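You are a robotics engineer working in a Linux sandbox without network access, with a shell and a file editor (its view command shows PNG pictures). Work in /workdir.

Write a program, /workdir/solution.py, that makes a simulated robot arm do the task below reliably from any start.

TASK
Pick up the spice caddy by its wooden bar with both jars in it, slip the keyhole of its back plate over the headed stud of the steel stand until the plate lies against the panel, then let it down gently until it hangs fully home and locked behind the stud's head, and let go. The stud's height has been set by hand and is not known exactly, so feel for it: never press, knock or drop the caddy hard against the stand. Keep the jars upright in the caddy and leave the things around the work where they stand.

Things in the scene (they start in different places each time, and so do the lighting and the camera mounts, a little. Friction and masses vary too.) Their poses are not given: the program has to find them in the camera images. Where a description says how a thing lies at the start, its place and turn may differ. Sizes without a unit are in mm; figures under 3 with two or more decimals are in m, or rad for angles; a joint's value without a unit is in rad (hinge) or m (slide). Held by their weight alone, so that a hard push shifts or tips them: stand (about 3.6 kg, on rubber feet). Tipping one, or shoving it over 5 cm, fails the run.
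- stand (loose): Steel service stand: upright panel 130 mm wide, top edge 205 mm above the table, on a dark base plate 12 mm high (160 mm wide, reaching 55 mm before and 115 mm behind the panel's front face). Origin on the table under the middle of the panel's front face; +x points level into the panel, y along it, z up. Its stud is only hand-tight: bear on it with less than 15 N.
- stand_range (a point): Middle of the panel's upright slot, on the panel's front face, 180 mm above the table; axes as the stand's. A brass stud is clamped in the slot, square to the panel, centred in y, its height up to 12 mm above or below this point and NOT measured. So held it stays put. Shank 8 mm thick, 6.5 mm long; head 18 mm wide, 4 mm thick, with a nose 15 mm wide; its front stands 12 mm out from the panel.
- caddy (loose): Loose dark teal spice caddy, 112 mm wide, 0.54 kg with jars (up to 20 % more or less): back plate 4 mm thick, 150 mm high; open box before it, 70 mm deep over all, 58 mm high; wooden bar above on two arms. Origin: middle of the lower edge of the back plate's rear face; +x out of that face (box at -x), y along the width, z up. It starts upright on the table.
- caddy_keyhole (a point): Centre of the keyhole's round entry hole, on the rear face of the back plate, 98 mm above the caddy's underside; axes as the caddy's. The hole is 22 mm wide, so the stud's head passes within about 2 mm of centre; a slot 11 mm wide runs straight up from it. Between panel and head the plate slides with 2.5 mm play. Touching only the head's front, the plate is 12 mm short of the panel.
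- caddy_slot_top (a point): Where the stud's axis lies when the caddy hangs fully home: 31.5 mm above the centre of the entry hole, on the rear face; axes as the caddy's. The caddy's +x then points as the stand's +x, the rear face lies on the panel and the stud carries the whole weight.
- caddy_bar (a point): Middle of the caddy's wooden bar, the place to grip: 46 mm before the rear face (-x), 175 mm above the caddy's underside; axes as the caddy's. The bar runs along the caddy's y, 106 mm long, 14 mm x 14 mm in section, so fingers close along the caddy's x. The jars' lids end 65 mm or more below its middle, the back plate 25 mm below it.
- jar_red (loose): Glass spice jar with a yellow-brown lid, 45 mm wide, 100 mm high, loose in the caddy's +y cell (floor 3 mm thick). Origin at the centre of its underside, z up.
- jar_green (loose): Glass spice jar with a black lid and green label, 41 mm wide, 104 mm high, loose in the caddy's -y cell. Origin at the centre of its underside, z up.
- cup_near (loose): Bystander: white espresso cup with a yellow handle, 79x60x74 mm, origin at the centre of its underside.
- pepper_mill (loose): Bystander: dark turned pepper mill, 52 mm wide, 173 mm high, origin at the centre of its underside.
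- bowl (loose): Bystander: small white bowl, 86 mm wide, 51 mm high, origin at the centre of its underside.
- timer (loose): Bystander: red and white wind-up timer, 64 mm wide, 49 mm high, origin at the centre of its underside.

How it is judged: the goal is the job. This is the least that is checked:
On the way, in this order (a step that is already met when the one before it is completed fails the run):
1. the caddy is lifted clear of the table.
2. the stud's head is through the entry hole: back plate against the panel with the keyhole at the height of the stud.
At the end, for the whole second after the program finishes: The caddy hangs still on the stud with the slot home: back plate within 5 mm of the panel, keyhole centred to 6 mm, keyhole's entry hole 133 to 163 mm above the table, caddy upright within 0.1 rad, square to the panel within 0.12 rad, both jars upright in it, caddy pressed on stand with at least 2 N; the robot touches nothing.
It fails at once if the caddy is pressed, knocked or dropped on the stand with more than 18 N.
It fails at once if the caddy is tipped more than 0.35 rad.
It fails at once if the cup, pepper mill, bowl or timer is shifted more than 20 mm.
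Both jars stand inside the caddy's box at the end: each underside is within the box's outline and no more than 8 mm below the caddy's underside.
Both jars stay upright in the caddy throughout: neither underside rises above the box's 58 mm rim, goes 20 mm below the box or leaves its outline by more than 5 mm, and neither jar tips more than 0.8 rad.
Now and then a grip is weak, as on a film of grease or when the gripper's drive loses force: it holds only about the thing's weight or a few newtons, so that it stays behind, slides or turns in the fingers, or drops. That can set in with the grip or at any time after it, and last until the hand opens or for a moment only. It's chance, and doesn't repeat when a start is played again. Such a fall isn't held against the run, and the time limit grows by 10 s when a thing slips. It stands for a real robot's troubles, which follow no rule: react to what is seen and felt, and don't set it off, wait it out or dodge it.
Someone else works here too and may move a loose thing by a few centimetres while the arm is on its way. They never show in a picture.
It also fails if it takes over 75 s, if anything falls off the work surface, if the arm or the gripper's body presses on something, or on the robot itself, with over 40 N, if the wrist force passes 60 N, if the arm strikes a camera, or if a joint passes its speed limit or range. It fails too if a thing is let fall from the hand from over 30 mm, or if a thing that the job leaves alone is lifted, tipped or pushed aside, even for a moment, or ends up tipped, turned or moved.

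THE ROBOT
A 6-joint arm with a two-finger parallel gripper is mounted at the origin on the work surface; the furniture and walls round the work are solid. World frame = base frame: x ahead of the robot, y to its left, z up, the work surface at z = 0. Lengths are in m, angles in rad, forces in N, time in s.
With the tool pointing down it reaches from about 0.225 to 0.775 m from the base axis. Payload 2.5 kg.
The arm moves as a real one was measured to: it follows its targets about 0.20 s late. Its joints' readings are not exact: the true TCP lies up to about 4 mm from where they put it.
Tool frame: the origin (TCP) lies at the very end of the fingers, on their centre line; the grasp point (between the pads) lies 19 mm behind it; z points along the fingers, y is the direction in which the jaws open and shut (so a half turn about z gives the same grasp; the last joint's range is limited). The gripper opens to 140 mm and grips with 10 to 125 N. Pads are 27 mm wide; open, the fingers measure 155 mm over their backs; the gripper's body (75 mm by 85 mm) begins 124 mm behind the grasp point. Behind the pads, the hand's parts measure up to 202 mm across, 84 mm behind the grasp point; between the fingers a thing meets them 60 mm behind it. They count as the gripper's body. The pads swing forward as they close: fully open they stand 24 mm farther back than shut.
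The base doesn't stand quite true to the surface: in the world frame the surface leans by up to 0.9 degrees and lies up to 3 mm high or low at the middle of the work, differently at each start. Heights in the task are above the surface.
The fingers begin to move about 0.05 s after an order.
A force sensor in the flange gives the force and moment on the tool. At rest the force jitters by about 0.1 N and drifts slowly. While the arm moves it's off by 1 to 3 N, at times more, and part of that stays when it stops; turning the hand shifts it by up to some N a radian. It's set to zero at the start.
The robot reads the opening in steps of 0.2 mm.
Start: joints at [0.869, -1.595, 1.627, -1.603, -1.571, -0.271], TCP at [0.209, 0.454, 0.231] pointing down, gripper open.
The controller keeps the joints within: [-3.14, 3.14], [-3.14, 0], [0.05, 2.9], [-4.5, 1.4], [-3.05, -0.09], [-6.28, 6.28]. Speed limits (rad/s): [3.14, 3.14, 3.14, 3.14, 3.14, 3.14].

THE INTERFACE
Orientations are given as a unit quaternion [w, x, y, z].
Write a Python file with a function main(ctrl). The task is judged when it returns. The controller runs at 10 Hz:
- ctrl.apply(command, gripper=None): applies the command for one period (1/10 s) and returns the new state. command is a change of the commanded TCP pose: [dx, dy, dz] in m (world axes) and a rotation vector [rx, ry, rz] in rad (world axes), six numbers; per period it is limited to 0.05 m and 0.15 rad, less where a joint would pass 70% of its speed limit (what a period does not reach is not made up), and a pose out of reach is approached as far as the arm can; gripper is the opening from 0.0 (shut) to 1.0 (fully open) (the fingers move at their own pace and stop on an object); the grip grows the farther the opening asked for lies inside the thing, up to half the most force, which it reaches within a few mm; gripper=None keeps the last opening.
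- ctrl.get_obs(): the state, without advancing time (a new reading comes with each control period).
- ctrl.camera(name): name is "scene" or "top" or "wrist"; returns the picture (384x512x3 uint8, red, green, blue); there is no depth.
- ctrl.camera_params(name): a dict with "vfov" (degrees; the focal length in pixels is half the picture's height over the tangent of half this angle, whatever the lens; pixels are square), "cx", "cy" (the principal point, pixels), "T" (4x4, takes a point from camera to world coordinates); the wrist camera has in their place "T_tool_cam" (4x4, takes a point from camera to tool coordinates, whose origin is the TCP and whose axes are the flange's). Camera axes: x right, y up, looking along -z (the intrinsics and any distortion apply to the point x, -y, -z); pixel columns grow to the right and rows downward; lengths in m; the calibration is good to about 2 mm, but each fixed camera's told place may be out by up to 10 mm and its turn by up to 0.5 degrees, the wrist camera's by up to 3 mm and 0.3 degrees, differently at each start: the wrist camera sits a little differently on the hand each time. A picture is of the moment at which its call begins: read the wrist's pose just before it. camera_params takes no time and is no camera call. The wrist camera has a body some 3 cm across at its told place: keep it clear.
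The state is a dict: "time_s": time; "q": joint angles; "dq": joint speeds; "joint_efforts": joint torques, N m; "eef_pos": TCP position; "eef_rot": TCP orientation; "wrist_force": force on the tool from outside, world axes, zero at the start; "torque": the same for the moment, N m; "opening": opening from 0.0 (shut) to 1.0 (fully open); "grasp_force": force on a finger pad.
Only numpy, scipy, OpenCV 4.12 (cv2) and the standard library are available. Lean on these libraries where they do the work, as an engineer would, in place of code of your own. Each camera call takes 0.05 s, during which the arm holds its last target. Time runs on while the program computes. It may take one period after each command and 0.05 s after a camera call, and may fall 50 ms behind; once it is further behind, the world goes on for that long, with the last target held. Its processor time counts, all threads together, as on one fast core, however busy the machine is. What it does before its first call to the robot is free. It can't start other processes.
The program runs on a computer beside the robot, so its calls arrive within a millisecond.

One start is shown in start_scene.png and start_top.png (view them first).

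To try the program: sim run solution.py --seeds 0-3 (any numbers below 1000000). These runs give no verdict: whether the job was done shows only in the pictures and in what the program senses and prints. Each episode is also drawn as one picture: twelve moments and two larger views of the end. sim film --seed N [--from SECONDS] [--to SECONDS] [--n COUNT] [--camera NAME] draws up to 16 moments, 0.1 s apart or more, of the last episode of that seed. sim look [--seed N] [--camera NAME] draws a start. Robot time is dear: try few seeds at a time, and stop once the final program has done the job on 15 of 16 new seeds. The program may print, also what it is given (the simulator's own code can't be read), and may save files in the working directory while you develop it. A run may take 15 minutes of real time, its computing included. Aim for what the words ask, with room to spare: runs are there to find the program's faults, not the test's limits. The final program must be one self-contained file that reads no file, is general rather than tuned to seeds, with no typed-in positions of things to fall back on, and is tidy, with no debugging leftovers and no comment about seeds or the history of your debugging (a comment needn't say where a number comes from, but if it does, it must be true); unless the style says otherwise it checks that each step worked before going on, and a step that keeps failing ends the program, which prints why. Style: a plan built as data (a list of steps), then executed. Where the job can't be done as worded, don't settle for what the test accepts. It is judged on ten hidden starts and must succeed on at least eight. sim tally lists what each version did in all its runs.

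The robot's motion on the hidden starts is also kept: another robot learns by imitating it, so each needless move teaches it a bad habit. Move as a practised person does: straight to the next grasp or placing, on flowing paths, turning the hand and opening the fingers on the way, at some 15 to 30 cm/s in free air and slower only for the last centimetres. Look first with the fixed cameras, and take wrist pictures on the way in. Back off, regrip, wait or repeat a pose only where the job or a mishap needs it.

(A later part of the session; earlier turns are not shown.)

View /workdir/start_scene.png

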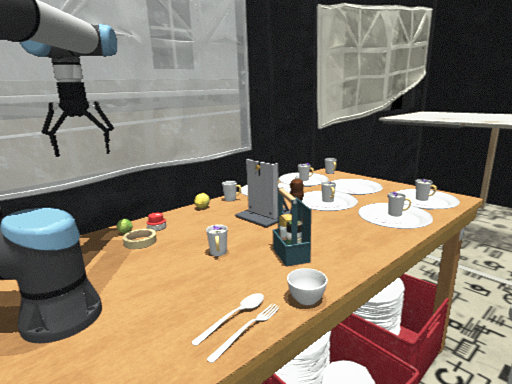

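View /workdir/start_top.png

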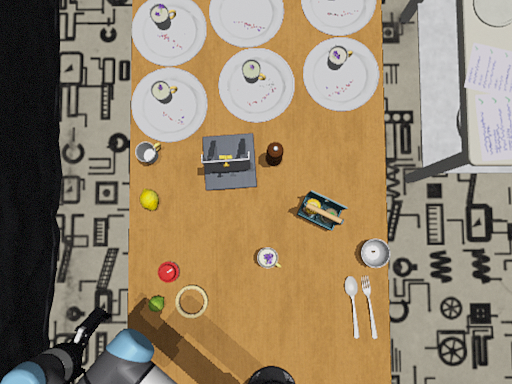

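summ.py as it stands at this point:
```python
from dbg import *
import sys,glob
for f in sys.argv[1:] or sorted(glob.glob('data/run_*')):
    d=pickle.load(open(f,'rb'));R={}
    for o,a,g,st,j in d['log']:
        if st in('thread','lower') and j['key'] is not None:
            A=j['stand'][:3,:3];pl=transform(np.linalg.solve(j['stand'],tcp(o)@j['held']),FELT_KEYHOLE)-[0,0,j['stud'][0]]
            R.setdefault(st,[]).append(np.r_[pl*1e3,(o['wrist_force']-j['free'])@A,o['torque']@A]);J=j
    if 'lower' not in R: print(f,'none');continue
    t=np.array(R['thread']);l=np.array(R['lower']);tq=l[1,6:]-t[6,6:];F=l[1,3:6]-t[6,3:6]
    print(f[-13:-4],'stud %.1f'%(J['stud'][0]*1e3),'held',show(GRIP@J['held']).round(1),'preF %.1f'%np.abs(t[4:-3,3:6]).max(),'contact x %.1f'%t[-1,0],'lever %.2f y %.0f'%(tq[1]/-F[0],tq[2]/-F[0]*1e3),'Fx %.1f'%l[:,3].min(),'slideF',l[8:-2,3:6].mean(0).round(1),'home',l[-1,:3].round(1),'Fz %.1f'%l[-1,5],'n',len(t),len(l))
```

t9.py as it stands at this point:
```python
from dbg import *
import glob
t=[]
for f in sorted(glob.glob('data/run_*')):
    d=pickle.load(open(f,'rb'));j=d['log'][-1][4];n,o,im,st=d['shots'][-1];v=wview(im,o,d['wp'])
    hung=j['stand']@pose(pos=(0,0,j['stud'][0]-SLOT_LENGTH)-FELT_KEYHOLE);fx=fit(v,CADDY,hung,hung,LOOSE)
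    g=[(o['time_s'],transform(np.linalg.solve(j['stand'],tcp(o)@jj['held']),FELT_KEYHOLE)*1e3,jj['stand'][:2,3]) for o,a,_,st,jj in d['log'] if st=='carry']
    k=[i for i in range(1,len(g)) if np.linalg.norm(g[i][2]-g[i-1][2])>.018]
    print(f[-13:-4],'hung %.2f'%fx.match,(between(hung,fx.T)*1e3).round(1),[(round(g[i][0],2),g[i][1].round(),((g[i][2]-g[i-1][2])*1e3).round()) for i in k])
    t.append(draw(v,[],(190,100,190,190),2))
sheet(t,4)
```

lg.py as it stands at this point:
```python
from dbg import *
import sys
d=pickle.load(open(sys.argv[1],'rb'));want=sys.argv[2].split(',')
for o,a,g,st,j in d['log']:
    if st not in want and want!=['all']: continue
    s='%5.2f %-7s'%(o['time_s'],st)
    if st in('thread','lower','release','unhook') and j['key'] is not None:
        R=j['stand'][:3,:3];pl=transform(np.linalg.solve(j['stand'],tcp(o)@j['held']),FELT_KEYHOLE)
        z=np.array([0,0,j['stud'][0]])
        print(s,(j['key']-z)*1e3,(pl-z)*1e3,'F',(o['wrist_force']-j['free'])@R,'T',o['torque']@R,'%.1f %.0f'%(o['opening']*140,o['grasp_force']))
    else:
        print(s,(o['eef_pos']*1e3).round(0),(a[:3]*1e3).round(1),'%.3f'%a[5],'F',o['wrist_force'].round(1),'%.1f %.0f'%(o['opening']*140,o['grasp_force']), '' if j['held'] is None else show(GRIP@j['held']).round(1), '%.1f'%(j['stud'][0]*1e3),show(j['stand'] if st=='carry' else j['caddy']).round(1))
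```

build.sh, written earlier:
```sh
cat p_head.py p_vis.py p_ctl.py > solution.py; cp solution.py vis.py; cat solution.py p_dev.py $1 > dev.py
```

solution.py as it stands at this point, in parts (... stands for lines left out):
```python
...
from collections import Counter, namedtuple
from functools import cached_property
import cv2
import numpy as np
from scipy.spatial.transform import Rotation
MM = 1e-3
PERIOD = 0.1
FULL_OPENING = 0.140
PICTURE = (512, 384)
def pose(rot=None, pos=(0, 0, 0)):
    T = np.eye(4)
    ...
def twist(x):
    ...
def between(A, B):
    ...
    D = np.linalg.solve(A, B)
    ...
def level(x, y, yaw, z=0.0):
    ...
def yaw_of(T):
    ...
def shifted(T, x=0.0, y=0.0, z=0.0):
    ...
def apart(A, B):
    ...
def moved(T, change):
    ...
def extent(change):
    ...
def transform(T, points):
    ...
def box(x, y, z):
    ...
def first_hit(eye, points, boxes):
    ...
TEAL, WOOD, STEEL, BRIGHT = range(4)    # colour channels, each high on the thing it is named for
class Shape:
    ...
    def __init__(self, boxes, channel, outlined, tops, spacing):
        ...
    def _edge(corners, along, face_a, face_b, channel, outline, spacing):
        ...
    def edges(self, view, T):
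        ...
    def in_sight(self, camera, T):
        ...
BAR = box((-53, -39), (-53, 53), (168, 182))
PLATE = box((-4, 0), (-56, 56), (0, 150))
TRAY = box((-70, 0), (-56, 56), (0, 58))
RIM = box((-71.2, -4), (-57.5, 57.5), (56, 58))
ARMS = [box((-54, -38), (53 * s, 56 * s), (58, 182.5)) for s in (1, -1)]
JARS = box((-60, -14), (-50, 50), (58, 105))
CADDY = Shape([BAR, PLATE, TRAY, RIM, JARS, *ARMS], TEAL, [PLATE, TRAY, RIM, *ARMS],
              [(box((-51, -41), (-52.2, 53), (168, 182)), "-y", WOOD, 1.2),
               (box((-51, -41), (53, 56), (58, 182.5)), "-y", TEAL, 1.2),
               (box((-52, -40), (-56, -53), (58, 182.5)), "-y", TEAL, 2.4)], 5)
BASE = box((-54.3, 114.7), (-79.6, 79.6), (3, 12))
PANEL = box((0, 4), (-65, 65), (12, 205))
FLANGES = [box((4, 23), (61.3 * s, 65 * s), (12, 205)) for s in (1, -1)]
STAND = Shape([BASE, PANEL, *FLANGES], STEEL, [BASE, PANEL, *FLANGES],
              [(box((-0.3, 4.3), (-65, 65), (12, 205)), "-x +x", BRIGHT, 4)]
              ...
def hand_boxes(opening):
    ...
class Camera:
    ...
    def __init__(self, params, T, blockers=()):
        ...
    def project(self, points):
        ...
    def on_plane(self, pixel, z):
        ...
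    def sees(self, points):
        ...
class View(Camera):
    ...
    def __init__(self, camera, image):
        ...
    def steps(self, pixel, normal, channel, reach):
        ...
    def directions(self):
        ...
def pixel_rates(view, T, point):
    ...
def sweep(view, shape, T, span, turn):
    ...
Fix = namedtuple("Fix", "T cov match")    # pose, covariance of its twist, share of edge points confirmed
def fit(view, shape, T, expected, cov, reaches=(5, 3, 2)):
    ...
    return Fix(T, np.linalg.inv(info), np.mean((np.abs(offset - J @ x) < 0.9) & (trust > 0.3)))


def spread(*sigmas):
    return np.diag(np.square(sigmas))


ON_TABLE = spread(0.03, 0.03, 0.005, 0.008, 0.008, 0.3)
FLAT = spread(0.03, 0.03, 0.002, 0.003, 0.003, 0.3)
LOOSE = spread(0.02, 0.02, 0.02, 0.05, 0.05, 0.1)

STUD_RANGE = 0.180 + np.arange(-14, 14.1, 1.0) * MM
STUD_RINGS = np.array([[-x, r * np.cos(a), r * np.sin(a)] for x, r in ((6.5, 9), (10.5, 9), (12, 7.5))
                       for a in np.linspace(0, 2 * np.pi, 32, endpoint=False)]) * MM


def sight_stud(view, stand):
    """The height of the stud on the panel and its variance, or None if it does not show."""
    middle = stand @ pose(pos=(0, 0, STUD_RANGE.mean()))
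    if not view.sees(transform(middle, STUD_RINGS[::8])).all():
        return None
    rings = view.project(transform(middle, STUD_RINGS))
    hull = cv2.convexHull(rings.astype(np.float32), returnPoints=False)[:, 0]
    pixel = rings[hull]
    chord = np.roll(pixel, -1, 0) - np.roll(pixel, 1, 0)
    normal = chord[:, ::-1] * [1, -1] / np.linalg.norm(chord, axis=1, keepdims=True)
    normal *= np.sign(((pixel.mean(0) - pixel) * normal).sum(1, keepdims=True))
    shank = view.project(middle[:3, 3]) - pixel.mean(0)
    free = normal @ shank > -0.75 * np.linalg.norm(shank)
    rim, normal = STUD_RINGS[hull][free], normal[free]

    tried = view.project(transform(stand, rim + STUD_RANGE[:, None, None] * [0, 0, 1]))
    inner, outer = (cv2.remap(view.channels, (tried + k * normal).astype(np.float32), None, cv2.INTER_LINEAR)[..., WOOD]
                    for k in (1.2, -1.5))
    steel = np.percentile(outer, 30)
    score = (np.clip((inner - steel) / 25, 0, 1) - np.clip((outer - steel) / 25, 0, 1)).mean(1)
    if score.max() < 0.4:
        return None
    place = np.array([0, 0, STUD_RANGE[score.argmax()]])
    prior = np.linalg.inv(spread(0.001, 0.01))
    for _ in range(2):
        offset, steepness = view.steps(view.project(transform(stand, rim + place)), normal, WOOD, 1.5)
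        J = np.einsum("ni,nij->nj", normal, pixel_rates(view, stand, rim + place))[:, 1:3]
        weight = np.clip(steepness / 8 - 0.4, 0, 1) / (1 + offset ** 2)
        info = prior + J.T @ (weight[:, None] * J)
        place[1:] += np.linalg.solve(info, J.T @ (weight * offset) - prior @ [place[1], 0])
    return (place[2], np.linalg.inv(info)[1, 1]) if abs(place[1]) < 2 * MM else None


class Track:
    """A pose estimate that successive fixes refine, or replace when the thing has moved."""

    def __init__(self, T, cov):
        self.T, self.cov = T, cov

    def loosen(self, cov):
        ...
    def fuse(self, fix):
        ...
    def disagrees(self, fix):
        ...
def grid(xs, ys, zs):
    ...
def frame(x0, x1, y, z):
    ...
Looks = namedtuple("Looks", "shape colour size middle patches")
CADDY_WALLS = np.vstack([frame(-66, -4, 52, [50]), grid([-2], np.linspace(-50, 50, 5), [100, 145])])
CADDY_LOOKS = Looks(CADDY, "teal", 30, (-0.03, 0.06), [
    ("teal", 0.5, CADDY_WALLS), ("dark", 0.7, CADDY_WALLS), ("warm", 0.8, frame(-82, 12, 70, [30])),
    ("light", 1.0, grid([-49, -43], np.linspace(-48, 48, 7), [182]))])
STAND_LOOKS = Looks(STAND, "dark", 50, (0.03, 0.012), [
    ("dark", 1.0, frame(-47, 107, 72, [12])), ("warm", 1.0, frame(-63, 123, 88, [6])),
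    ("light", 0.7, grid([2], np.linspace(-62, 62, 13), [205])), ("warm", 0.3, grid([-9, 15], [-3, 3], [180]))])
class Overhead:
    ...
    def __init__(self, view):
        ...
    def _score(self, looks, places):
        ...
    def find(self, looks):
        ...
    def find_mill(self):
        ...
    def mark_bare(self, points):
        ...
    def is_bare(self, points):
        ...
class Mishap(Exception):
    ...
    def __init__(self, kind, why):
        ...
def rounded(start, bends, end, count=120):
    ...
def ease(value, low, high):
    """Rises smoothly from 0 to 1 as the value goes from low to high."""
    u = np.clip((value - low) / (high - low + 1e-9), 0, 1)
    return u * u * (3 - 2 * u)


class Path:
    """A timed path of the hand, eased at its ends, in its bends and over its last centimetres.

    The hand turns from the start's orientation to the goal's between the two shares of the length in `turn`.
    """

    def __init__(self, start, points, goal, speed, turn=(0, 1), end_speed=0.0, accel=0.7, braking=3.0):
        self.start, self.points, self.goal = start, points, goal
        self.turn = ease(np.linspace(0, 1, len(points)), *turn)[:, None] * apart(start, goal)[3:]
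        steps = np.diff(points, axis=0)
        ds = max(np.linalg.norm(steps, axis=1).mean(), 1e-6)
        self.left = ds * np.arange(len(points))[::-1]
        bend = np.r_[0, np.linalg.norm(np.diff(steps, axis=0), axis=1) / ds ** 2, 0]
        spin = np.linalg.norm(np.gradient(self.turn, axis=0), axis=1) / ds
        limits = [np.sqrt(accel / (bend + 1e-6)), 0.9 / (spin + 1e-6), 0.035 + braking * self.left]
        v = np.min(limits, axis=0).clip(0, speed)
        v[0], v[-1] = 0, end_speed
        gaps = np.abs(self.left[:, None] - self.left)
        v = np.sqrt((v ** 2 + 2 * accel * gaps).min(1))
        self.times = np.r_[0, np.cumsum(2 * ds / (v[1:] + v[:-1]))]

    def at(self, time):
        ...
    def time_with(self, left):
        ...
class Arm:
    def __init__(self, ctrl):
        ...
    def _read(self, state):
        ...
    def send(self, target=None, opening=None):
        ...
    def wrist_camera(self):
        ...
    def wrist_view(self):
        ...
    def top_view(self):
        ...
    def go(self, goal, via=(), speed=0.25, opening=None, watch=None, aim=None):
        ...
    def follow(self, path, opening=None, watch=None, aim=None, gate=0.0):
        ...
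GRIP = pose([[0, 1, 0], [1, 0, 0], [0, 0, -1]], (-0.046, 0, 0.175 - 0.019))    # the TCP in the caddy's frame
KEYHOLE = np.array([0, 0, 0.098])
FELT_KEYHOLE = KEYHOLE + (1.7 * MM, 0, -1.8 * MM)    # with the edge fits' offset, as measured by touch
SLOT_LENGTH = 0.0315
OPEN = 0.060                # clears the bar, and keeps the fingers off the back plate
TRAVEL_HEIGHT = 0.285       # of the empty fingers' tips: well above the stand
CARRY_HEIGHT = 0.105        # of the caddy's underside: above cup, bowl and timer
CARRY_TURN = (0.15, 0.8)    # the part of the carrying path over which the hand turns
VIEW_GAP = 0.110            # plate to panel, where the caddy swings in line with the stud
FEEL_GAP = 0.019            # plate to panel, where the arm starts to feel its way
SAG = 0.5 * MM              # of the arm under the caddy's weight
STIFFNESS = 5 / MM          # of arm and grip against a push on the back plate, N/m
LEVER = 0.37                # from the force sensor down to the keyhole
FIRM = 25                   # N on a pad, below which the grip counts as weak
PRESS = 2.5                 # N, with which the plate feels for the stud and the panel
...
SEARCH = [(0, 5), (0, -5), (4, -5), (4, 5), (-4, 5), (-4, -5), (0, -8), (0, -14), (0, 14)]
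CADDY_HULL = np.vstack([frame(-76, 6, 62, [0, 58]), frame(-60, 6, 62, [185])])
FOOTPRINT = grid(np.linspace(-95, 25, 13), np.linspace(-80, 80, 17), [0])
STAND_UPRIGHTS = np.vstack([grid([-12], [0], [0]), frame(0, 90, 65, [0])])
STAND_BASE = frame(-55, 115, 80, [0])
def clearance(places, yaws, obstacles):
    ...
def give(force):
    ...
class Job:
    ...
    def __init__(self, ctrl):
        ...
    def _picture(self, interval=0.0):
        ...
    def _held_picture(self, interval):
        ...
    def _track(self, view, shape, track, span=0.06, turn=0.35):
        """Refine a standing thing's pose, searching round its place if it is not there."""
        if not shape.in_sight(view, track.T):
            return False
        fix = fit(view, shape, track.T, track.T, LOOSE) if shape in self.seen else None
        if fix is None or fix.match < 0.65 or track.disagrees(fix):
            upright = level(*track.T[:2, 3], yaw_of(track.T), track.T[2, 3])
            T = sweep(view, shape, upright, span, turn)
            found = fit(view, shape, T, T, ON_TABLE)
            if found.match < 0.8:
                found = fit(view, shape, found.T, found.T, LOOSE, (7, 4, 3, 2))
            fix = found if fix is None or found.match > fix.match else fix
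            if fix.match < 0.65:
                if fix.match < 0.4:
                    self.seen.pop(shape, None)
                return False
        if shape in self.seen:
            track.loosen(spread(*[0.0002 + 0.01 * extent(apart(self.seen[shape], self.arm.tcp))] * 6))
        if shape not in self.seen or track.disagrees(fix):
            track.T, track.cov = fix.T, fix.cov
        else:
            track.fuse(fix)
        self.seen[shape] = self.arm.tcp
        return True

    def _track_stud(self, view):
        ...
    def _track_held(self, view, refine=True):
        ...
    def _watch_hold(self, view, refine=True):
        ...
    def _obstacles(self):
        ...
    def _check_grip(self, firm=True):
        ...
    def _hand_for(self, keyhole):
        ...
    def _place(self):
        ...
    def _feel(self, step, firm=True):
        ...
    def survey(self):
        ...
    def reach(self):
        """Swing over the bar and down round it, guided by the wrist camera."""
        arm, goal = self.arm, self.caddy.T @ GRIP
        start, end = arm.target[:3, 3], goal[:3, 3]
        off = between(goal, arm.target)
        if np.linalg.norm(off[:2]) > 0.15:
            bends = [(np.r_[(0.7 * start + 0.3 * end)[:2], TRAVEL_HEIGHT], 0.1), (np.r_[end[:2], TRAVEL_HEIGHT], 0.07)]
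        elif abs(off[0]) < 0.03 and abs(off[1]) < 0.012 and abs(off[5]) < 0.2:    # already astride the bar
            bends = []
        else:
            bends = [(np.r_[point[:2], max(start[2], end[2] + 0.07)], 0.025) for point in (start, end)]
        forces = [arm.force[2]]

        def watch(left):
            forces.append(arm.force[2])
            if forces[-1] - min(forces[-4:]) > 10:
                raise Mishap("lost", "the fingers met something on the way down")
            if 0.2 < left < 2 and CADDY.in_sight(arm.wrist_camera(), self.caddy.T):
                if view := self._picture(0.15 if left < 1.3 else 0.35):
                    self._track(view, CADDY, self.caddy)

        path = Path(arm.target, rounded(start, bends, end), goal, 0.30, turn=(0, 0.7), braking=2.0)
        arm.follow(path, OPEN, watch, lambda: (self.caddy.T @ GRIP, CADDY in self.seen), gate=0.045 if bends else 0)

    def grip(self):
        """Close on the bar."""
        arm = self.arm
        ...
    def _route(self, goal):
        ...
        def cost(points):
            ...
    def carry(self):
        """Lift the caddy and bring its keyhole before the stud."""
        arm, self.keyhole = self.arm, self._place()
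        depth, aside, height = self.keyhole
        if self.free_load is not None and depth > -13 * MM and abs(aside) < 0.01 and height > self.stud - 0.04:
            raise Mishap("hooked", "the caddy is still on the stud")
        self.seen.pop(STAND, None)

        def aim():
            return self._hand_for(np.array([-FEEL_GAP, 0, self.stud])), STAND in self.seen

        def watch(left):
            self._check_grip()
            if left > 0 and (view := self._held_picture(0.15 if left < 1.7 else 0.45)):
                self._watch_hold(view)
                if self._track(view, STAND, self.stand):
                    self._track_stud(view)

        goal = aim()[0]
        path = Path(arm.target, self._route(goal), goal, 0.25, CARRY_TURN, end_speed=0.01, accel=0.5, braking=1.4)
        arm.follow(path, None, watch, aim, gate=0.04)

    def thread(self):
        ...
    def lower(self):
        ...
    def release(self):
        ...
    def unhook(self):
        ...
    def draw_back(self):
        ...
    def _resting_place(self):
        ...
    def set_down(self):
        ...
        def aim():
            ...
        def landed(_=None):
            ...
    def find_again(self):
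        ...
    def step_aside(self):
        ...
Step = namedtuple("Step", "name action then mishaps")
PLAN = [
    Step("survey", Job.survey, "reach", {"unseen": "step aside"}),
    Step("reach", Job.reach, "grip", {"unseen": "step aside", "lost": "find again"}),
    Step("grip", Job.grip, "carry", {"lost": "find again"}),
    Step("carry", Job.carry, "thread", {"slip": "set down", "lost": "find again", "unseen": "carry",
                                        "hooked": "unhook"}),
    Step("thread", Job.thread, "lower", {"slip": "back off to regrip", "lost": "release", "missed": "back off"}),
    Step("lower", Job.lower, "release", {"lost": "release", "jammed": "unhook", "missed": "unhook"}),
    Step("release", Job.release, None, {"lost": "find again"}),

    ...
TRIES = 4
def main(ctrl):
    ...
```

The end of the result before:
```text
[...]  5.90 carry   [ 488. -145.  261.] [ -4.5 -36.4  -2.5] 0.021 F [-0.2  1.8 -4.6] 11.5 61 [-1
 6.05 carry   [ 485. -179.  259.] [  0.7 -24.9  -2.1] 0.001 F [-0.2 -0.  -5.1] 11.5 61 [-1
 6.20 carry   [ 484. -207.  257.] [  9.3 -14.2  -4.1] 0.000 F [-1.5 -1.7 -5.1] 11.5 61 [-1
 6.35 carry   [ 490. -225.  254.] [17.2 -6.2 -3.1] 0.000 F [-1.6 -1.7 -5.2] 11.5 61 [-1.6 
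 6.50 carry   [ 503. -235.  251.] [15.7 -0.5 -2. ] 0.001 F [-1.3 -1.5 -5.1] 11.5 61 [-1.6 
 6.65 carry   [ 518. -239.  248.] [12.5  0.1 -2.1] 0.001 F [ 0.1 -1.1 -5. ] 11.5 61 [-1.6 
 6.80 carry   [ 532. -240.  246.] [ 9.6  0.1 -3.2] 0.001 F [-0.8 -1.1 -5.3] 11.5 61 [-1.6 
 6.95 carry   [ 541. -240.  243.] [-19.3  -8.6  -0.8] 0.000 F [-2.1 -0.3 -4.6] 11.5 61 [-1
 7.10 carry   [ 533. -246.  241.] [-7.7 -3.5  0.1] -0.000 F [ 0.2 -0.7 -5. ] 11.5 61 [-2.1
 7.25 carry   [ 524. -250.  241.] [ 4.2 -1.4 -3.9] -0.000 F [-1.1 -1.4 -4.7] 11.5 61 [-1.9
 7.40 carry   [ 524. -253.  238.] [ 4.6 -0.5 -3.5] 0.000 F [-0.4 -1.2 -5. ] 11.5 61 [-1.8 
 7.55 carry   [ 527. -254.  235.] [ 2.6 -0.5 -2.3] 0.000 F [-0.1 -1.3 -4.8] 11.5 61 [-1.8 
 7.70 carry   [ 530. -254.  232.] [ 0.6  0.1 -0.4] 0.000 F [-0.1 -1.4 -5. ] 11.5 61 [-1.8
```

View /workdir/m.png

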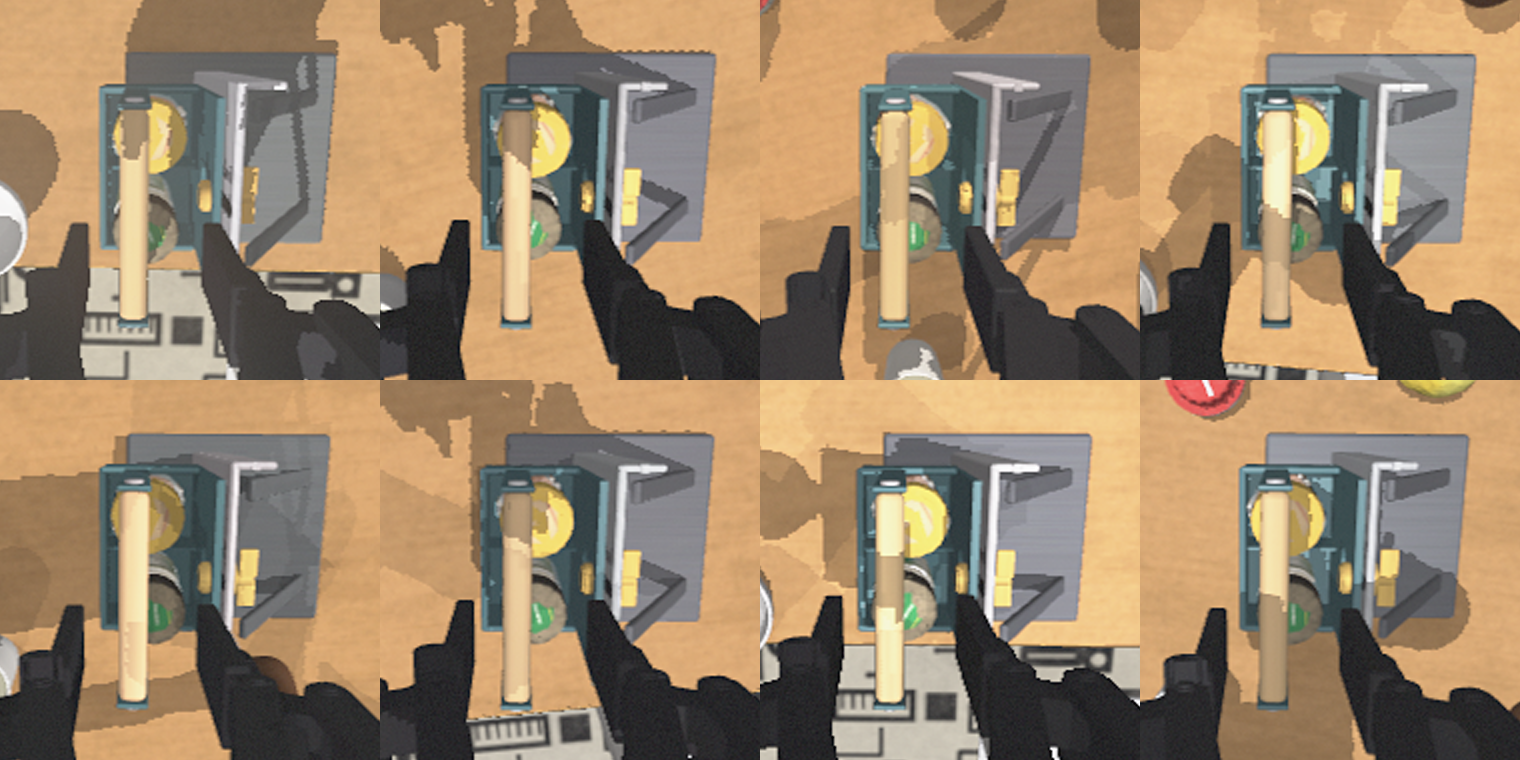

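```bash
cd /workdir; python3 - <<'E'
def sub(s,a,b):
    assert s.count(a)>=1,a
    return s.replace(a,b)
m=open('p_mot.py').read()
m=sub(m,"end_speed=0.0, accel=0.7, braking=3.0):","end_speed=0.0, accel=0.7, ending=(0.035, 0.2)):")
m=sub(m,"limits = [np.sqrt(accel / (bend + 1e-6)), 0.9 / (spin + 1e-6), 0.035 + braking * self.left]",
"limits = [np.sqrt(accel / (bend + 1e-6)), 0.9 / (spin + 1e-6),\n                  np.interp(self.left, [0, 0.05, 0.11], [*ending, speed])]")
m=sub(m,"between the two shares of the length in `turn`.\n","between the two shares of the length in `turn`.\n    `ending` gives the speed limits at the end and 5 cm before it.\n")
open('p_mot.py','w').write(m)
s=open('p_job.py').read()
s=sub(s,"braking=2.0)","ending=(0.045, 0.09))")
s=sub(s,'''        path = Path(arm.target, self._route(goal), goal, 0.25, CARRY_TURN, end_speed=0.01, accel=0.5, braking=1.4)
''','''        # The ending is slow enough to stop in time if the stand is pushed towards the caddy.
        path = Path(arm.target, self._route(goal), goal, 0.25, CARRY_TURN, 0.01, accel=0.5, ending=(0.03, 0.05))
''')
s=sub(s,"0.15 if left < 1.7 else 0.45","0.15 if left < 2.2 else 0.45")
s=sub(s,"0.15 if left < 1.3 else 0.35","0.15 if left < 1.4 else 0.35")
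s=sub(s,'''        if shape not in self.seen or track.disagrees(fix):
            track.T, track.cov = fix.T, fix.cov
        else:
            track.fuse(fix)
''','''            if track.disagrees(fix):
                track.loosen(PUSHED)
            track.fuse(fix)
        else:
            track.T, track.cov = fix.T, fix.cov
''')
open('p_job.py','w').write(s)
s=open('p_vis.py').read()
s=sub(s,"ON_TABLE = spread(","# How uncertain a pose is: along x, y, z and about x, y, z.\nON_TABLE = spread(")
s=sub(s,"0.05, 0.05, 0.1)\n","0.05, 0.05, 0.1)\nPUSHED = spread(0.05, 0.05, 0.0005, 0.002, 0.002, 0.5)\n")
s=sub(s,"that successive fixes refine, or replace when the thing has moved.","and its covariance, which successive fixes refine.")
open('p_vis.py','w').write(s)
E
sh build.sh; mv data/run_* old/; sim run dev.py --seeds 24,27 | grep -v drawn; python3 summ.py; python3 t9.py; for f in data/run_*; do python3 lg.py $f all | cut -c1-70 | awk '$1>1.5&&$1<9'; break; done; sed -n '1,/^# -* motion/p' solution.py
```

```text
seed 24: ran (15.8 s)
  peaks (forces smoothed over 0.04 s; joint_speed as a share of its limit): {'wrist_N': 10.43, 'joint_speed': 0.52}; upsets: ['stand was moved 35 mm at 7.3 s']
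  printed:
    14.4 s: the caddy hangs home on the stud.
    data/run_219050398.pkl
seed 27: ran (15.3 s)
  peaks (forces smoothed over 0.04 s; joint_speed as a share of its limit): {'wrist_N': 7.19, 'joint_speed': 0.36}; upsets: ['stand was moved 32 mm at 6.1 s']
  printed:
    13.9 s: the caddy hangs home on the stud.
    data/run_219037797.pkl
2 run
219037797 stud 174.0 held [ 0.6  0.1 -0.6  0.1  0.4 -0.2] preF 0.6 contact x 0.8 lever 0.33 y -42 Fx -5.2 slideF [-0.1  0.   0.1] home [  0.2   0.1 -31.1] Fz 3.8 n 28 21
219050398 stud 175.5 held [-4.3  0.6 -5.8  0.3  0.8 -0. ] preF 0.8 contact x 0.7 lever 0.38 y -47 Fx -3.7 slideF [-0.2  0.   0.2] home [  0.6   0.2 -31. ] Fz 5.4 n 27 21
219037797 hung 0.99 [  1.7   0.3   0.6  -1.7 -25.4  -0.3] [(6.35, array([-41., -14., 190.]), array([-28.,  18.]))]
219050398 hung 0.77 [  0.9   0.6   0.1  -0.6 -17.3   6.8] [(5.35, array([-31., 265., 198.]), array([ 14., -12.])), (7.55, array([ -8.,  14., 185.]), array([-32., -15.]))]
 1.55 reach   [420. 314. 266.] [  7.7  -5.5 -22.5] 0.001 F [0.6 1.3 0.
 1.70 reach   [429. 307. 248.] [  1.7  -1.4 -23. ] 0.001 F [0.4 1.7 0.
 1.85 reach   [433. 304. 226.] [ -0.2  -0.  -14.3] 0.001 F [0.6 1.6 0.
 2.00 reach   [434. 303. 209.] [ -0.3  -0.1 -11.6] 0.000 F [0.4 1.8 0.
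 2.15 reach   [434. 303. 196.] [ -0.1  -0.1 -10.2] 0.000 F [-0.4  1.3 
 2.30 reach   [434. 303. 185.] [-0.1 -0.1 -9. ] -0.000 F [0.  1.2 0.4]
 2.45 reach   [434. 302. 176.] [ 0.  -0.1 -7.9] -0.000 F [0.4 1.1 0.3]
 2.55 reach   [434. 302. 170.] [ 0.  -0.  -4.4] -0.000 F [0.8 1.8 0.1]
 2.65 reach   [434. 302. 164.] [ 0.   0.  -0.5] 0.000 F [0.4 2.  0. ] 
 2.75 grip    [434. 302. 161.] [0. 0. 0.] 0.000 F [0.5 1.6 0.1] 50.1 0
 2.85 grip    [434. 302. 160.] [0. 0. 0.] 0.000 F [0.3 1.5 0.1] 25.1 0
 2.95 grip    [434. 302. 159.] [0. 0. 0.] 0.000 F [-0.4  1.3  3.5] 11.
 3.05 carry   [434. 302. 159.] [0.  0.  3.7] 0.000 F [ 1.3  2.  -2.6] 
 3.20 carry   [434. 302. 161.] [0.  0.  6.4] 0.000 F [ 0.5  1.4 -6.3] 
 3.30 carry   [433. 302. 165.] [ 0.   0.  20.5] 0.000 F [ 0.1  1.9 -7.
 3.40 carry   [434. 302. 177.] [ 0.  -0.3 19.6] 0.000 F [ 0.5  1.7 -7.
 3.50 carry   [434. 302. 194.] [ 0.5 -3.8 18.7] 0.000 F [ 0.7  1.6 -6.
 3.65 carry   [435. 299. 217.] [ 0.9 -7.3 13.9] 0.000 F [ 0.   2.2 -5.
 3.75 carry   [435. 295. 230.] [  2.2 -17.6  13.7] 0.000 F [-0.1  2.9 
 3.85 carry   [436. 284. 243.] [  2.1 -16.7   4.6] -0.000 F [ 0.1  1.8
 3.95 carry   [438. 269. 252.] [  2.7 -21.5   1. ] -0.001 F [-0.1  2.6
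 4.10 carry   [441. 245. 258.] [  3.1 -24.7  -0. ] -0.001 F [-0.2  3.3
 4.20 carry   [444. 226. 260.] [  4.7 -37.2  -0. ] -0.003 F [ 0.1  3.9
 4.30 carry   [448. 199. 260.] [  3.1 -24.8  -0. ] -0.002 F [-0.3  1.2
 4.40 carry   [451. 172. 260.] [  3.1 -24.8  -0. ] -0.003 F [ 0.8  1.9
 4.55 carry   [455. 137. 261.] [  3.1 -24.8  -0. ] -0.003 F [-0.4  2.1
 4.65 carry   [458. 116. 260.] [  4.6 -37.2  -0. ] -0.005 F [ 0.   3.4
 4.75 carry   [462.  89. 260.] [  3.1 -24.8  -0. ] -0.003 F [ 0.8  0.8
 4.85 carry   [465.  61. 260.] [  3.1 -24.8  -0. ] -0.003 F [-0.4  1.9
 5.00 carry   [469.  26. 260.] [  3.1 -24.8  -0. ] -0.003 F [ 0.2  2.2
 5.10 carry   [472.   5. 260.] [  4.7 -37.2  -0. ] -0.004 F [-0.1  3.1
 5.20 carry   [476. -23. 260.] [  3.2 -24.8  -0. ] -0.002 F [ 0.   1.2
 5.30 carry   [479. -51. 260.] [  3.2 -24.8  -0. ] -0.002 F [ 0.5  1.7
 5.45 carry   [483. -85. 260.] [  3.  -24.2  -1.7] 0.003 F [ 0.1  2.5 
 5.60 carry   [ 487. -113.  259.] [  4.8 -34.4  -4.7] 0.000 F [ 0.3  3
 5.75 carry   [ 491. -144.  256.] [  9.7 -23.5  -2.7] -0.000 F [-0.7  
 5.90 carry   [ 499. -170.  253.] [ 16.3 -13.3  -1.9] -0.000 F [-1.1  
 6.05 carry   [ 512. -187.  250.] [13.4 -4.3 -1. ] 0.000 F [-0.5  0.3 
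 6.20 carry   [ 526. -196.  249.] [ 8.6 -1.1 -0.6] 0.000 F [ 0.4  0.7 
 6.35 carry   [ 535. -198.  248.] [-14.4  10.9   0.3] 0.000 F [ 2.3  0
 6.50 carry   [ 530. -193.  248.] [-4.9  4.2  0.1] 0.000 F [-0.3  1.4 
 6.65 carry   [ 524. -187.  248.] [ 4.1  1.  -0.8] 0.000 F [-0.7  1.7 
 6.80 carry   [ 524. -185.  248.] [ 5.4  0.1 -1.3] 0.000 F [ 0.   1.4 
 6.95 carry   [ 528. -184.  247.] [ 5.6 -0.3 -1.7] 0.000 F [-0.   1.9 
 7.10 carry   [ 534. -184.  245.] [ 5.2 -0.6 -2.2] 0.000 F [-0.3  1.4 
 7.25 carry   [ 539. -184.  243.] [ 4.9 -0.5 -2.6] 0.000 F [-0.1  1.4 
 7.40 carry   [ 544. -185.  241.] [ 4.4 -0.5 -2.7] 0.000 F [-0.   1.2 
 7.55 carry   [ 548. -185.  238.] [ 3.5 -0.4 -2.2] 0.000 F [ 0.2  1.6 
 7.70 carry   [ 552. -186.  236.] [ 2.6 -0.3 -1.7] 0.000 F [ 0.1  1.5 
 7.85 carry   [ 555. -186.  234.] [ 0.8 -0.1 -0.5] -0.000 F [ 0.3  1.2
 7.95 thread  [-18.   0.   0.] [-20.25   0.2    0.42] F [-0.31  0.15 -
 8.05 thread  [-17.   0.   0.] [-19.22   0.18   0.05] F [-0.09  0.21  
 8.15 thread  [-16.   0.   0.] [-18.2    0.14  -0.06] F [ 0.01 -0.02  
 8.25 thread  [-15.   0.   0.] [-17.24   0.19  -0.15] F [0.13 0.01 0.0
 8.35 thread  [-14.74   0.     0.  ] [-16.21   0.17  -0.12] F [ 0.   -
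 8.45 thread  [-13.94   0.     0.  ] [-15.57   0.15  -0.16] F [ 0.   -
 8.55 thread  [-13.14   0.     0.  ] [-14.9    0.2   -0.18] F [-0.15 -
 8.65 thread  [-12.4   0.    0. ] [-14.13   0.13  -0.17] F [-0.13 -0.2
 8.75 thread  [-11.63   0.     0.  ] [-13.39   0.18  -0.2 ] F [-0.3   
 8.90 thread  [-10.89   0.     0.  ] [-12.4    0.13  -0.17] F [-0.13 -
"""Hang the spice caddy on the stand's stud.

The top camera finds the caddy, the stand and the pepper mill.  On the way, the wrist camera fits
box models to their edges; it sees the held caddy and the stud in one picture, so the errors of
camera and arm largely cancel.  Threading and lowering are done by feel.  PLAN, at the end of the
file, lists the steps and says where to resume after each kind of mishap.
"""
from collections import Counter, namedtuple
from functools import cached_property

import cv2
import numpy as np
from scipy.spatial.transform import Rotation

MM = 1e-3
PERIOD = 0.1
FULL_OPENING = 0.140
PICTURE = (512, 384)


# ---------------------------------------------------------------- geometry

def pose(rot=None, pos=(0, 0, 0)):
    T = np.eye(4)
    T[:3, 3] = pos
    if rot is not None:
        T[:3, :3] = rot
    return T


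def twist(x):
    """Pose from a shift and a rotation vector."""
    return pose(Rotation.from_rotvec(x[3:]).as_matrix(), x[:3])


def between(A, B):
    """The twist x for which A @ twist(x) is B."""
    D = np.linalg.solve(A, B)
    return np.r_[D[:3, 3], Rotation.from_matrix(D[:3, :3]).as_rotvec()]


def level(x, y, yaw, z=0.0):
    return twist([x, y, z, 0, 0, yaw])


def yaw_of(T):
    return np.arctan2(T[1, 0], T[0, 0])


def shifted(T, x=0.0, y=0.0, z=0.0):
    """T moved along the world's axes."""
    return pose(pos=(x, y, z)) @ T


def apart(A, B):
    """Shift and rotation vector, in world axes, that take pose A to pose B."""
    return np.r_[B[:3, 3] - A[:3, 3], Rotation.from_matrix(B[:3, :3] @ A[:3, :3].T).as_rotvec()]


def moved(T, change):
    return pose(Rotation.from_rotvec(change[3:]).as_matrix() @ T[:3, :3], T[:3, 3] + change[:3])


def extent(change):
    """How far a change of pose moves things near the hand, in m."""
    return np.linalg.norm(change[:3]) + 0.15 * np.linalg.norm(change[3:])


def transform(T, points):
    return points @ T[:3, :3].T + T[:3, 3]


def box(x, y, z):
    """Lower and upper corner of a box from its extents in mm."""
    return np.sort(np.array([x, y, z], float).T, axis=0) * MM


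def first_hit(eye, points, boxes):
    """Where each ray eye -> point first enters a box (1 = at the point, inf = nowhere)."""
    ray = (points - eye)[:, None, None, :]
    t = (boxes - eye) / np.where(np.abs(ray) < 1e-9, 1e-9, ray)
    enter, leave = t.min(2).max(2), t.max(2).min(2)
    return np.where((enter < leave) & (leave > 0), enter, np.inf).min(1)


# ------------------------------------------------------------------ vision

TEAL, WOOD, STEEL, BRIGHT = range(4)    # colour channels, each high on the thing it is named for


class Shape:
    """A thing as boxes, with points along its outline and round its contrasting top faces."""

    def __init__(self, boxes, channel, outlined, tops, spacing):
        self.boxes = np.array(boxes)
        rows = []
        for corners in outlined:
            for along, a, b in ((0, 1, 2), (1, 0, 2), (2, 0, 1)):
                for i, j in np.ndindex(2, 2):
                    rows += self._edge(corners, along, (a, i), (b, j), channel, True, spacing)
        for corners, sides, top_channel, step in tops:
            for side in sides.split():
                a = "xy".index(side[1])
                rows += self._edge(corners, 1 - a, (a, side[0] == "+"), (2, 1), top_channel, False, step)
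        self.point, self.tangent, self.face_a, self.face_b, self.channel, self.outline = map(np.array, zip(*rows))

    @staticmethod
    def _edge(corners, along, face_a, face_b, channel, outline, spacing):
        start, axes = corners[0].copy(), np.eye(3)
        normals = []
        for axis, upper in (face_a, face_b):
            start[axis] = corners[int(upper), axis]
            normals.append(axes[axis] * (1 if upper else -1))
        length = corners[1, along] - corners[0, along]
        count = int(length / (spacing * MM))
        return [(start + axes[along] * length * (k + 0.5) / count, axes[along], *normals, channel, outline)
                for k in range(count)]

    def edges(self, view, T):
        """The edge points in sight at pose T: model point, pixel, inward image normal, channel."""
        eye = np.linalg.solve(T, view.T)[:3, 3]
        sight = eye - self.point
        one_face = ((sight * self.face_a).sum(1) > 0) != ((sight * self.face_b).sum(1) > 0)
        beside = np.where(self.outline[:, None], self.face_a, -0.1 * self.face_a) + self.face_b
        hit = first_hit(eye, self.point + beside * MM, self.boxes)
        world = transform(T, self.point)
        keep = np.where(self.outline, one_face & np.isinf(hit), hit > 1) & view.sees(world)
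        inward = -(self.face_a + self.face_b * self.outline[:, None])[keep]
        point, pixel = self.point[keep], view.project(world[keep])
        along = view.project(transform(T, point + self.tangent[keep] * MM)) - pixel
        normal = along[:, ::-1] * [1, -1] / np.linalg.norm(along, axis=1, keepdims=True)
        inside = view.project(transform(T, point + inward * MM)) - pixel
        normal *= np.sign((normal * inside).sum(1, keepdims=True))
        return point, pixel, normal, self.channel[keep]

    def in_sight(self, camera, T):
        return len(self.edges(camera, T)[0]) >= 70


BAR = box((-53, -39), (-53, 53), (168, 182))
PLATE = box((-4, 0), (-56, 56), (0, 150))
TRAY = box((-70, 0), (-56, 56), (0, 58))
RIM = box((-71.2, -4), (-57.5, 57.5), (56, 58))
ARMS = [box((-54, -38), (53 * s, 56 * s), (58, 182.5)) for s in (1, -1)]
JARS = box((-60, -14), (-50, 50), (58, 105))
CADDY = Shape([BAR, PLATE, TRAY, RIM, JARS, *ARMS], TEAL, [PLATE, TRAY, RIM, *ARMS],
              [(box((-51, -41), (-52.2, 53), (168, 182)), "-y", WOOD, 1.2),
               (box((-51, -41), (53, 56), (58, 182.5)), "-y", TEAL, 1.2),
               (box((-52, -40), (-56, -53), (58, 182.5)), "-y", TEAL, 2.4)], 5)

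BASE = box((-54.3, 114.7), (-79.6, 79.6), (3, 12))
PANEL = box((0, 4), (-65, 65), (12, 205))
FLANGES = [box((4, 23), (61.3 * s, 65 * s), (12, 205)) for s in (1, -1)]
STAND = Shape([BASE, PANEL, *FLANGES], STEEL, [BASE, PANEL, *FLANGES],
              [(box((-0.3, 4.3), (-65, 65), (12, 205)), "-x +x", BRIGHT, 4)]
              + [(box((5, 23), (61.1 * s, 65.3 * s), (12, 205)), "-y +y", BRIGHT, 2.5) for s in (1, -1)], 7)


def hand_boxes(opening):
    """The parts of the hand that can hide things from the wrist camera, in the tool frame."""
    half = opening / MM / 2
    return np.array([box((-20, 19), (-45, 45), (-230, -154))] + [
        part for s in (1, -1) for part in (
            box((-15, 14), (s * (half + 1), s * (half + 10)), (-70, 1)),
            box((-15, 15), (s * (half + 3), s * (half + 17)), (-125, -58)),
            box((-15, 14), (s * (half + 10), s * (0.6 * half + 43)), (-160, -80)))])


class Camera:
    """A camera at a pose, with the things known to block its sight."""

    def __init__(self, params, T, blockers=()):
        self.params, self.T, self.blockers = params, np.array(T), list(blockers)
        self.focal = PICTURE[1] / 2 / np.tan(np.radians(params["vfov"]) / 2)
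        self.centre = np.array([params["cx"], params["cy"]])

    def project(self, points):
        local = (points - self.T[:3, 3]) @ self.T[:3, :3]
        return local[..., :2] * [1, -1] * (self.focal / -local[..., 2:]) + self.centre

    def on_plane(self, pixel, z):
        u, v = (np.asarray(pixel) - self.centre) / self.focal
        ray = self.T[:3, :3] @ [u, -v, -1]
        return self.T[:3, 3] + ray * (z - self.T[2, 3]) / ray[2]

    def sees(self, points):
        pixel = self.project(points)
        clear = ((pixel > 6) & (pixel < np.array(PICTURE) - 7)).all(1)
        for T, boxes in self.blockers:
            back = np.linalg.inv(T)
            clear &= first_hit(transform(back, self.T[:3, 3]), transform(back, points), boxes) > 1
        return clear


class View(Camera):
    """A camera with the picture it took."""

    def __init__(self, camera, image):
        super().__init__(camera.params, camera.T, camera.blockers)
        self.image = image.astype(np.float32)
        sample = self.image[::6, ::6].reshape(-1, 3)
        warmth = sample[:, 0] / (sample[:, 2] + 10)
        self.table = np.median(sample[warmth >= min(1.3, np.percentile(warmth, 90))], axis=0)
        mix = np.array([[-1, 0.5, 0.5], [1, -0.5, -0.5], [-self.table[2] / self.table[0], 0, 1], [0.15, 0.25, 0.3]])
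        self.channels = cv2.GaussianBlur(cv2.transform(self.image, mix), (0, 0), 0.6)

    def steps(self, pixel, normal, channel, reach):
        """Offset along each normal to the steepest rise of its channel, and how steep that is."""
        offsets = np.arange(-reach - 1, reach + 1.01, 0.5)
        line = pixel[:, None] + offsets[:, None] * normal[:, None]
        side = (normal[:, ::-1] * [1, -1])[:, None]
        profile = sum(cv2.remap(self.channels, (line + k * side).astype(np.float32), None, cv2.INTER_LINEAR)
                      for k in (-1, 0, 1)) / 3
        rows = np.arange(len(pixel))
        profile = profile[rows, :, channel]
        slope = profile[:, 2:] - profile[:, :-2]
        best = slope[:, 1:-1].argmax(1) + 1
        before, peak, after = (slope[rows, best + k] for k in (-1, 0, 1))
        is_peak = (peak >= before) & (peak >= after)
        shift = 0.25 * (after - before) / np.maximum(2 * peak - before - after, 1e-3)
        return offsets[best + 1] + shift * is_peak, peak * is_peak

    @cached_property
    def directions(self):
        """Per channel, the direction of the smoothed gradient, fading out where it is faint."""
        smooth = cv2.GaussianBlur(self.channels, (0, 0), 1.3)
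        gx, gy = (cv2.Sobel(smooth, cv2.CV_32F, k, 1 - k, scale=1 / 8) for k in (1, 0))
        size = cv2.magnitude(gx, gy) + 4
        gx, gy = cv2.split(gx / size), cv2.split(gy / size)
        return [cv2.merge(pair) for pair in zip(gx, gy)]


def pixel_rates(view, T, point):
    """How the points' pixels move with a twist of T: n x 2 x 6."""
    pixel = view.project(transform(T, point))
    moves = [np.broadcast_to(axis, point.shape) for axis in np.eye(3)] + [np.cross(axis, point) for axis in np.eye(3)]
    return (view.project(transform(T, point + 1e-5 * np.array(moves))) - pixel).transpose(1, 2, 0) / 1e-5


def sweep(view, shape, T, span, turn):
    """The pose, within a level shift and a turn of T, whose edges lie best on the picture's."""
    ticks = np.arange(-span, span + MM, 4 * MM)
    shifts = np.array(np.meshgrid(ticks, ticks), np.float32).reshape(2, -1).T
    middle = shape.boxes[..., 0].mean()
    best = (-1.0, T)
    for angle in np.linspace(-turn, turn, 2 * round(turn / 0.09) + 1):
        turned = T @ level(middle, 0, angle) @ level(-middle, 0, 0)
        point, pixel, normal, channel = (a[::2] for a in shape.edges(view, turned))
        if len(point) < 15:
            continue
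        rates = pixel_rates(view, turned, point)[:, :, :2].astype(np.float32)
        score = 0
        for c in np.unique(channel):
            mine = channel == c
            at = shifts @ rates[mine].transpose(0, 2, 1) + pixel[mine, None].astype(np.float32)
            found = cv2.remap(view.directions[c], at, None, cv2.INTER_NEAREST)
            score = score + (found @ normal[mine, :, None].astype(np.float32)).sum(0)[:, 0] / len(point)
        if score.max() > best[0]:
            best = (score.max(), turned @ level(*shifts[score.argmax()], 0))
    return best[1]


Fix = namedtuple("Fix", "T cov match")    # pose, covariance of its twist, share of edge points confirmed


def fit(view, shape, T, expected, cov, reaches=(5, 3, 2)):
    """Pull the shape's edges onto the picture's, starting at T, with a Gaussian prior on the pose."""
    prior = np.linalg.inv(cov)
    for reach in reaches:
        point, pixel, normal, channel = shape.edges(view, T)
        if len(point) < 30:
            return Fix(T, cov, 0.0)
        offset, steepness = view.steps(pixel, normal, channel, reach)
        J = np.einsum("ni,nij->nj", normal, pixel_rates(view, T, point))
        trust = np.clip(steepness / 8 - 0.4, 0, 1)
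        x, pull = np.zeros(6), prior @ between(T, expected)
        for scale in (0.6 * reach, 0.4 * reach, 0.25 * reach, 0.25 * reach):
            weight = trust / (1 + ((offset - J @ x) / scale) ** 2)
            info = prior + J.T @ (weight[:, None] * J)
            x = np.linalg.solve(info, pull + J.T @ (weight * offset))
        T = T @ twist(x)
    return Fix(T, np.linalg.inv(info), np.mean((np.abs(offset - J @ x) < 0.9) & (trust > 0.3)))


def spread(*sigmas):
    return np.diag(np.square(sigmas))


# How uncertain a pose is: along x, y, z and about x, y, z.
ON_TABLE = spread(0.03, 0.03, 0.005, 0.008, 0.008, 0.3)
FLAT = spread(0.03, 0.03, 0.002, 0.003, 0.003, 0.3)
LOOSE = spread(0.02, 0.02, 0.02, 0.05, 0.05, 0.1)
PUSHED = spread(0.05, 0.05, 0.0005, 0.002, 0.002, 0.5)

STUD_RANGE = 0.180 + np.arange(-14, 14.1, 1.0) * MM
STUD_RINGS = np.array([[-x, r * np.cos(a), r * np.sin(a)] for x, r in ((6.5, 9), (10.5, 9), (12, 7.5))
                       for a in np.linspace(0, 2 * np.pi, 32, endpoint=False)]) * MM


def sight_stud(view, stand):
    """The height of the stud on the panel and its variance, or None if it does not show."""
    middle = stand @ pose(pos=(0, 0, STUD_RANGE.mean()))
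    if not view.sees(transform(middle, STUD_RINGS[::8])).all():
        return None
    rings = view.project(transform(middle, STUD_RINGS))
    hull = cv2.convexHull(rings.astype(np.float32), returnPoints=False)[:, 0]
    pixel = rings[hull]
    chord = np.roll(pixel, -1, 0) - np.roll(pixel, 1, 0)
    normal = chord[:, ::-1] * [1, -1] / np.linalg.norm(chord, axis=1, keepdims=True)
    normal *= np.sign(((pixel.mean(0) - pixel) * normal).sum(1, keepdims=True))
    shank = view.project(middle[:3, 3]) - pixel.mean(0)
    free = normal @ shank > -0.75 * np.linalg.norm(shank)
    rim, normal = STUD_RINGS[hull][free], normal[free]

    tried = view.project(transform(stand, rim + STUD_RANGE[:, None, None] * [0, 0, 1]))
    inner, outer = (cv2.remap(view.channels, (tried + k * normal).astype(np.float32), None, cv2.INTER_LINEAR)[..., WOOD]
                    for k in (1.2, -1.5))
    steel = np.percentile(outer, 30)
    score = (np.clip((inner - steel) / 25, 0, 1) - np.clip((outer - steel) / 25, 0, 1)).mean(1)
    if score.max() < 0.4:
        return None
    place = np.array([0, 0, STUD_RANGE[score.argmax()]])
    prior = np.linalg.inv(spread(0.001, 0.01))
    for _ in range(2):
        offset, steepness = view.steps(view.project(transform(stand, rim + place)), normal, WOOD, 1.5)
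        J = np.einsum("ni,nij->nj", normal, pixel_rates(view, stand, rim + place))[:, 1:3]
        weight = np.clip(steepness / 8 - 0.4, 0, 1) / (1 + offset ** 2)
        info = prior + J.T @ (weight[:, None] * J)
        place[1:] += np.linalg.solve(info, J.T @ (weight * offset) - prior @ [place[1], 0])
    return (place[2], np.linalg.inv(info)[1, 1]) if abs(place[1]) < 2 * MM else None


class Track:
    """A pose estimate and its covariance, which successive fixes refine."""

    def __init__(self, T, cov):
        self.T, self.cov = T, cov

    def loosen(self, cov):
        self.cov = self.cov + cov

    def fuse(self, fix):
        gain = self.cov @ np.linalg.inv(self.cov + fix.cov)
        self.T = self.T @ twist(gain @ between(self.T, fix.T))
        self.cov = self.cov - gain @ self.cov

    def disagrees(self, fix):
        x = between(self.T, fix.T)
        doubt = self.cov + fix.cov + spread(*[0.0007] * 3, *[0.005] * 3)
        return extent(x) > 4 * MM and x @ np.linalg.solve(doubt, x) > 30


def grid(xs, ys, zs):
    return np.array(np.meshgrid(xs, ys, zs)).reshape(3, -1).T * MM


def frame(x0, x1, y, z):
    """Points round a level rectangle, in mm."""
    return np.vstack([grid([x0, x1], np.linspace(-y, y, 6), z), grid(np.linspace(x0, x1, 6), [-y, y], z)])


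# How a shape looks from above: its blob's colour, size (pixels) and middle (x, z), and weighted patches of colour.
Looks = namedtuple("Looks", "shape colour size middle patches")
CADDY_WALLS = np.vstack([frame(-66, -4, 52, [50]), grid([-2], np.linspace(-50, 50, 5), [100, 145])])
CADDY_LOOKS = Looks(CADDY, "teal", 30, (-0.03, 0.06), [
    ("teal", 0.5, CADDY_WALLS), ("dark", 0.7, CADDY_WALLS), ("warm", 0.8, frame(-82, 12, 70, [30])),
    ("light", 1.0, grid([-49, -43], np.linspace(-48, 48, 7), [182]))])
STAND_LOOKS = Looks(STAND, "dark", 50, (0.03, 0.012), [
    ("dark", 1.0, frame(-47, 107, 72, [12])), ("warm", 1.0, frame(-63, 123, 88, [6])),
    ("light", 0.7, grid([2], np.linspace(-62, 62, 13), [205])), ("warm", 0.3, grid([-9, 15], [-3, 3], [180]))])


class Overhead:
    """The top picture, sorted into colour classes."""

    def __init__(self, view):
        self.view = view
        smooth = cv2.GaussianBlur(view.image, (0, 0), 0.8)
        total = smooth.sum(2) + 10
        r, g, b = cv2.split(smooth / total[..., None])
        tr, tg, tb = view.table / (view.table.sum() + 10)
        brightness = total / (view.table.sum() + 10)
        warm = np.clip(((r - b) / (tr - tb) - 0.25) / 0.3, 0, 1)
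        dark = (1 - warm) * np.clip((1.25 - brightness) / 0.3, 0, 1)
        redder = np.clip((r / (g + 1e-6) - tr / tg) / 0.4, 0, 1)
        self.bare = np.float32((np.abs(r - tr) < 0.07) & (np.abs(g - tg) < 0.03) & (np.abs(brightness - 0.87) < 0.48))
        self.maps = dict(warm=warm, dark=dark, teal=dark * np.clip((g - r) / 0.05, 0, 1) * (b > r),
                         light=np.clip((brightness - 0.9) / 0.5, 0, 1),
                         brown=np.clip((0.7 - brightness) / 0.2, 0, 1) * redder)
        _, labels, stats, _ = cv2.connectedComponentsWithStats(self.bare.astype(np.uint8))
        top = cv2.convexHull(cv2.findNonZero(np.uint8(labels == 1 + stats[1:, cv2.CC_STAT_AREA].argmax())))
        angles = np.linspace(-1.2, 1.2, 20)
        arc = np.c_[np.cos(angles), np.sin(angles), 0 * angles]
        reach = view.project(np.vstack([0.87 * arc, 0.25 * arc[::-1]])).astype(np.int32)
        self.workspace = cv2.fillPoly(0 * warm, [top], 1) * cv2.fillPoly(0 * warm, [reach], 1)

    def _score(self, looks, places):
        x, y, yaw = places.T[:, :, None]
        cos, sin, total = np.cos(yaw), np.sin(yaw), 0
        for colour, weight, points in looks.patches:
            px, py, pz = points.T
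            world = np.stack([x + cos * px - sin * py, y + sin * px + cos * py, 0 * x + pz], -1)
            pixel = self.view.project(world).astype(np.float32)
            total = total + weight * cv2.remap(self.maps[colour], pixel, None, cv2.INTER_LINEAR).mean(1)
        return total / sum(patch[1] for patch in looks.patches)

    def find(self, looks):
        """The pose of the thing standing upright, or None."""
        blob = cv2.blur(self.maps[looks.colour] * self.workspace, (looks.size, looks.size))
        best_score, best = 0.62, None
        for _ in range(4):
            pixel = cv2.minMaxLoc(blob)[3]
            cv2.circle(blob, pixel, looks.size, 0, -1)
            places = grid(np.linspace(-21, 21, 7), np.linspace(-21, 21, 7), np.arange(-3140, 3140, 157))
            places[:, :2] += self.view.on_plane(pixel, looks.middle[1])[:2]
            places[:, :2] -= looks.middle[0] * np.c_[np.cos(places[:, 2]), np.sin(places[:, 2])]
            for scale in (1, 0.4, 0):
                scores = self._score(looks, places)
                place = places[scores.argmax()]
                places = place + scale * grid(np.linspace(-8, 8, 5), np.linspace(-8, 8, 5), np.linspace(-150, 150, 7))
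            if scores.max() > best_score:
                best_score, best = scores.max(), level(*place)
            if best_score > 0.78:
                break
        if best is None or fit(self.view, looks.shape, best, best, FLAT, (3, 2)).match < 0.55:
            return None
        return best

    def find_mill(self):
        """Where the pepper mill stands, or None."""
        _, strength, _, pixel = cv2.minMaxLoc(cv2.blur(self.maps["brown"] * self.workspace, (15, 15)))
        return self.view.on_plane(pixel, 0.11)[:2] if strength > 0.1 else None

    def mark_bare(self, points):
        cv2.fillPoly(self.bare, [cv2.convexHull(self.view.project(points).round().astype(np.int32))], 1)

    def is_bare(self, points):
        pixel = self.view.project(points).astype(np.float32)
        return cv2.remap(self.bare, pixel[None], None, cv2.INTER_LINEAR).mean() > 0.98


# ------------------------------------------------------------------ motion
```

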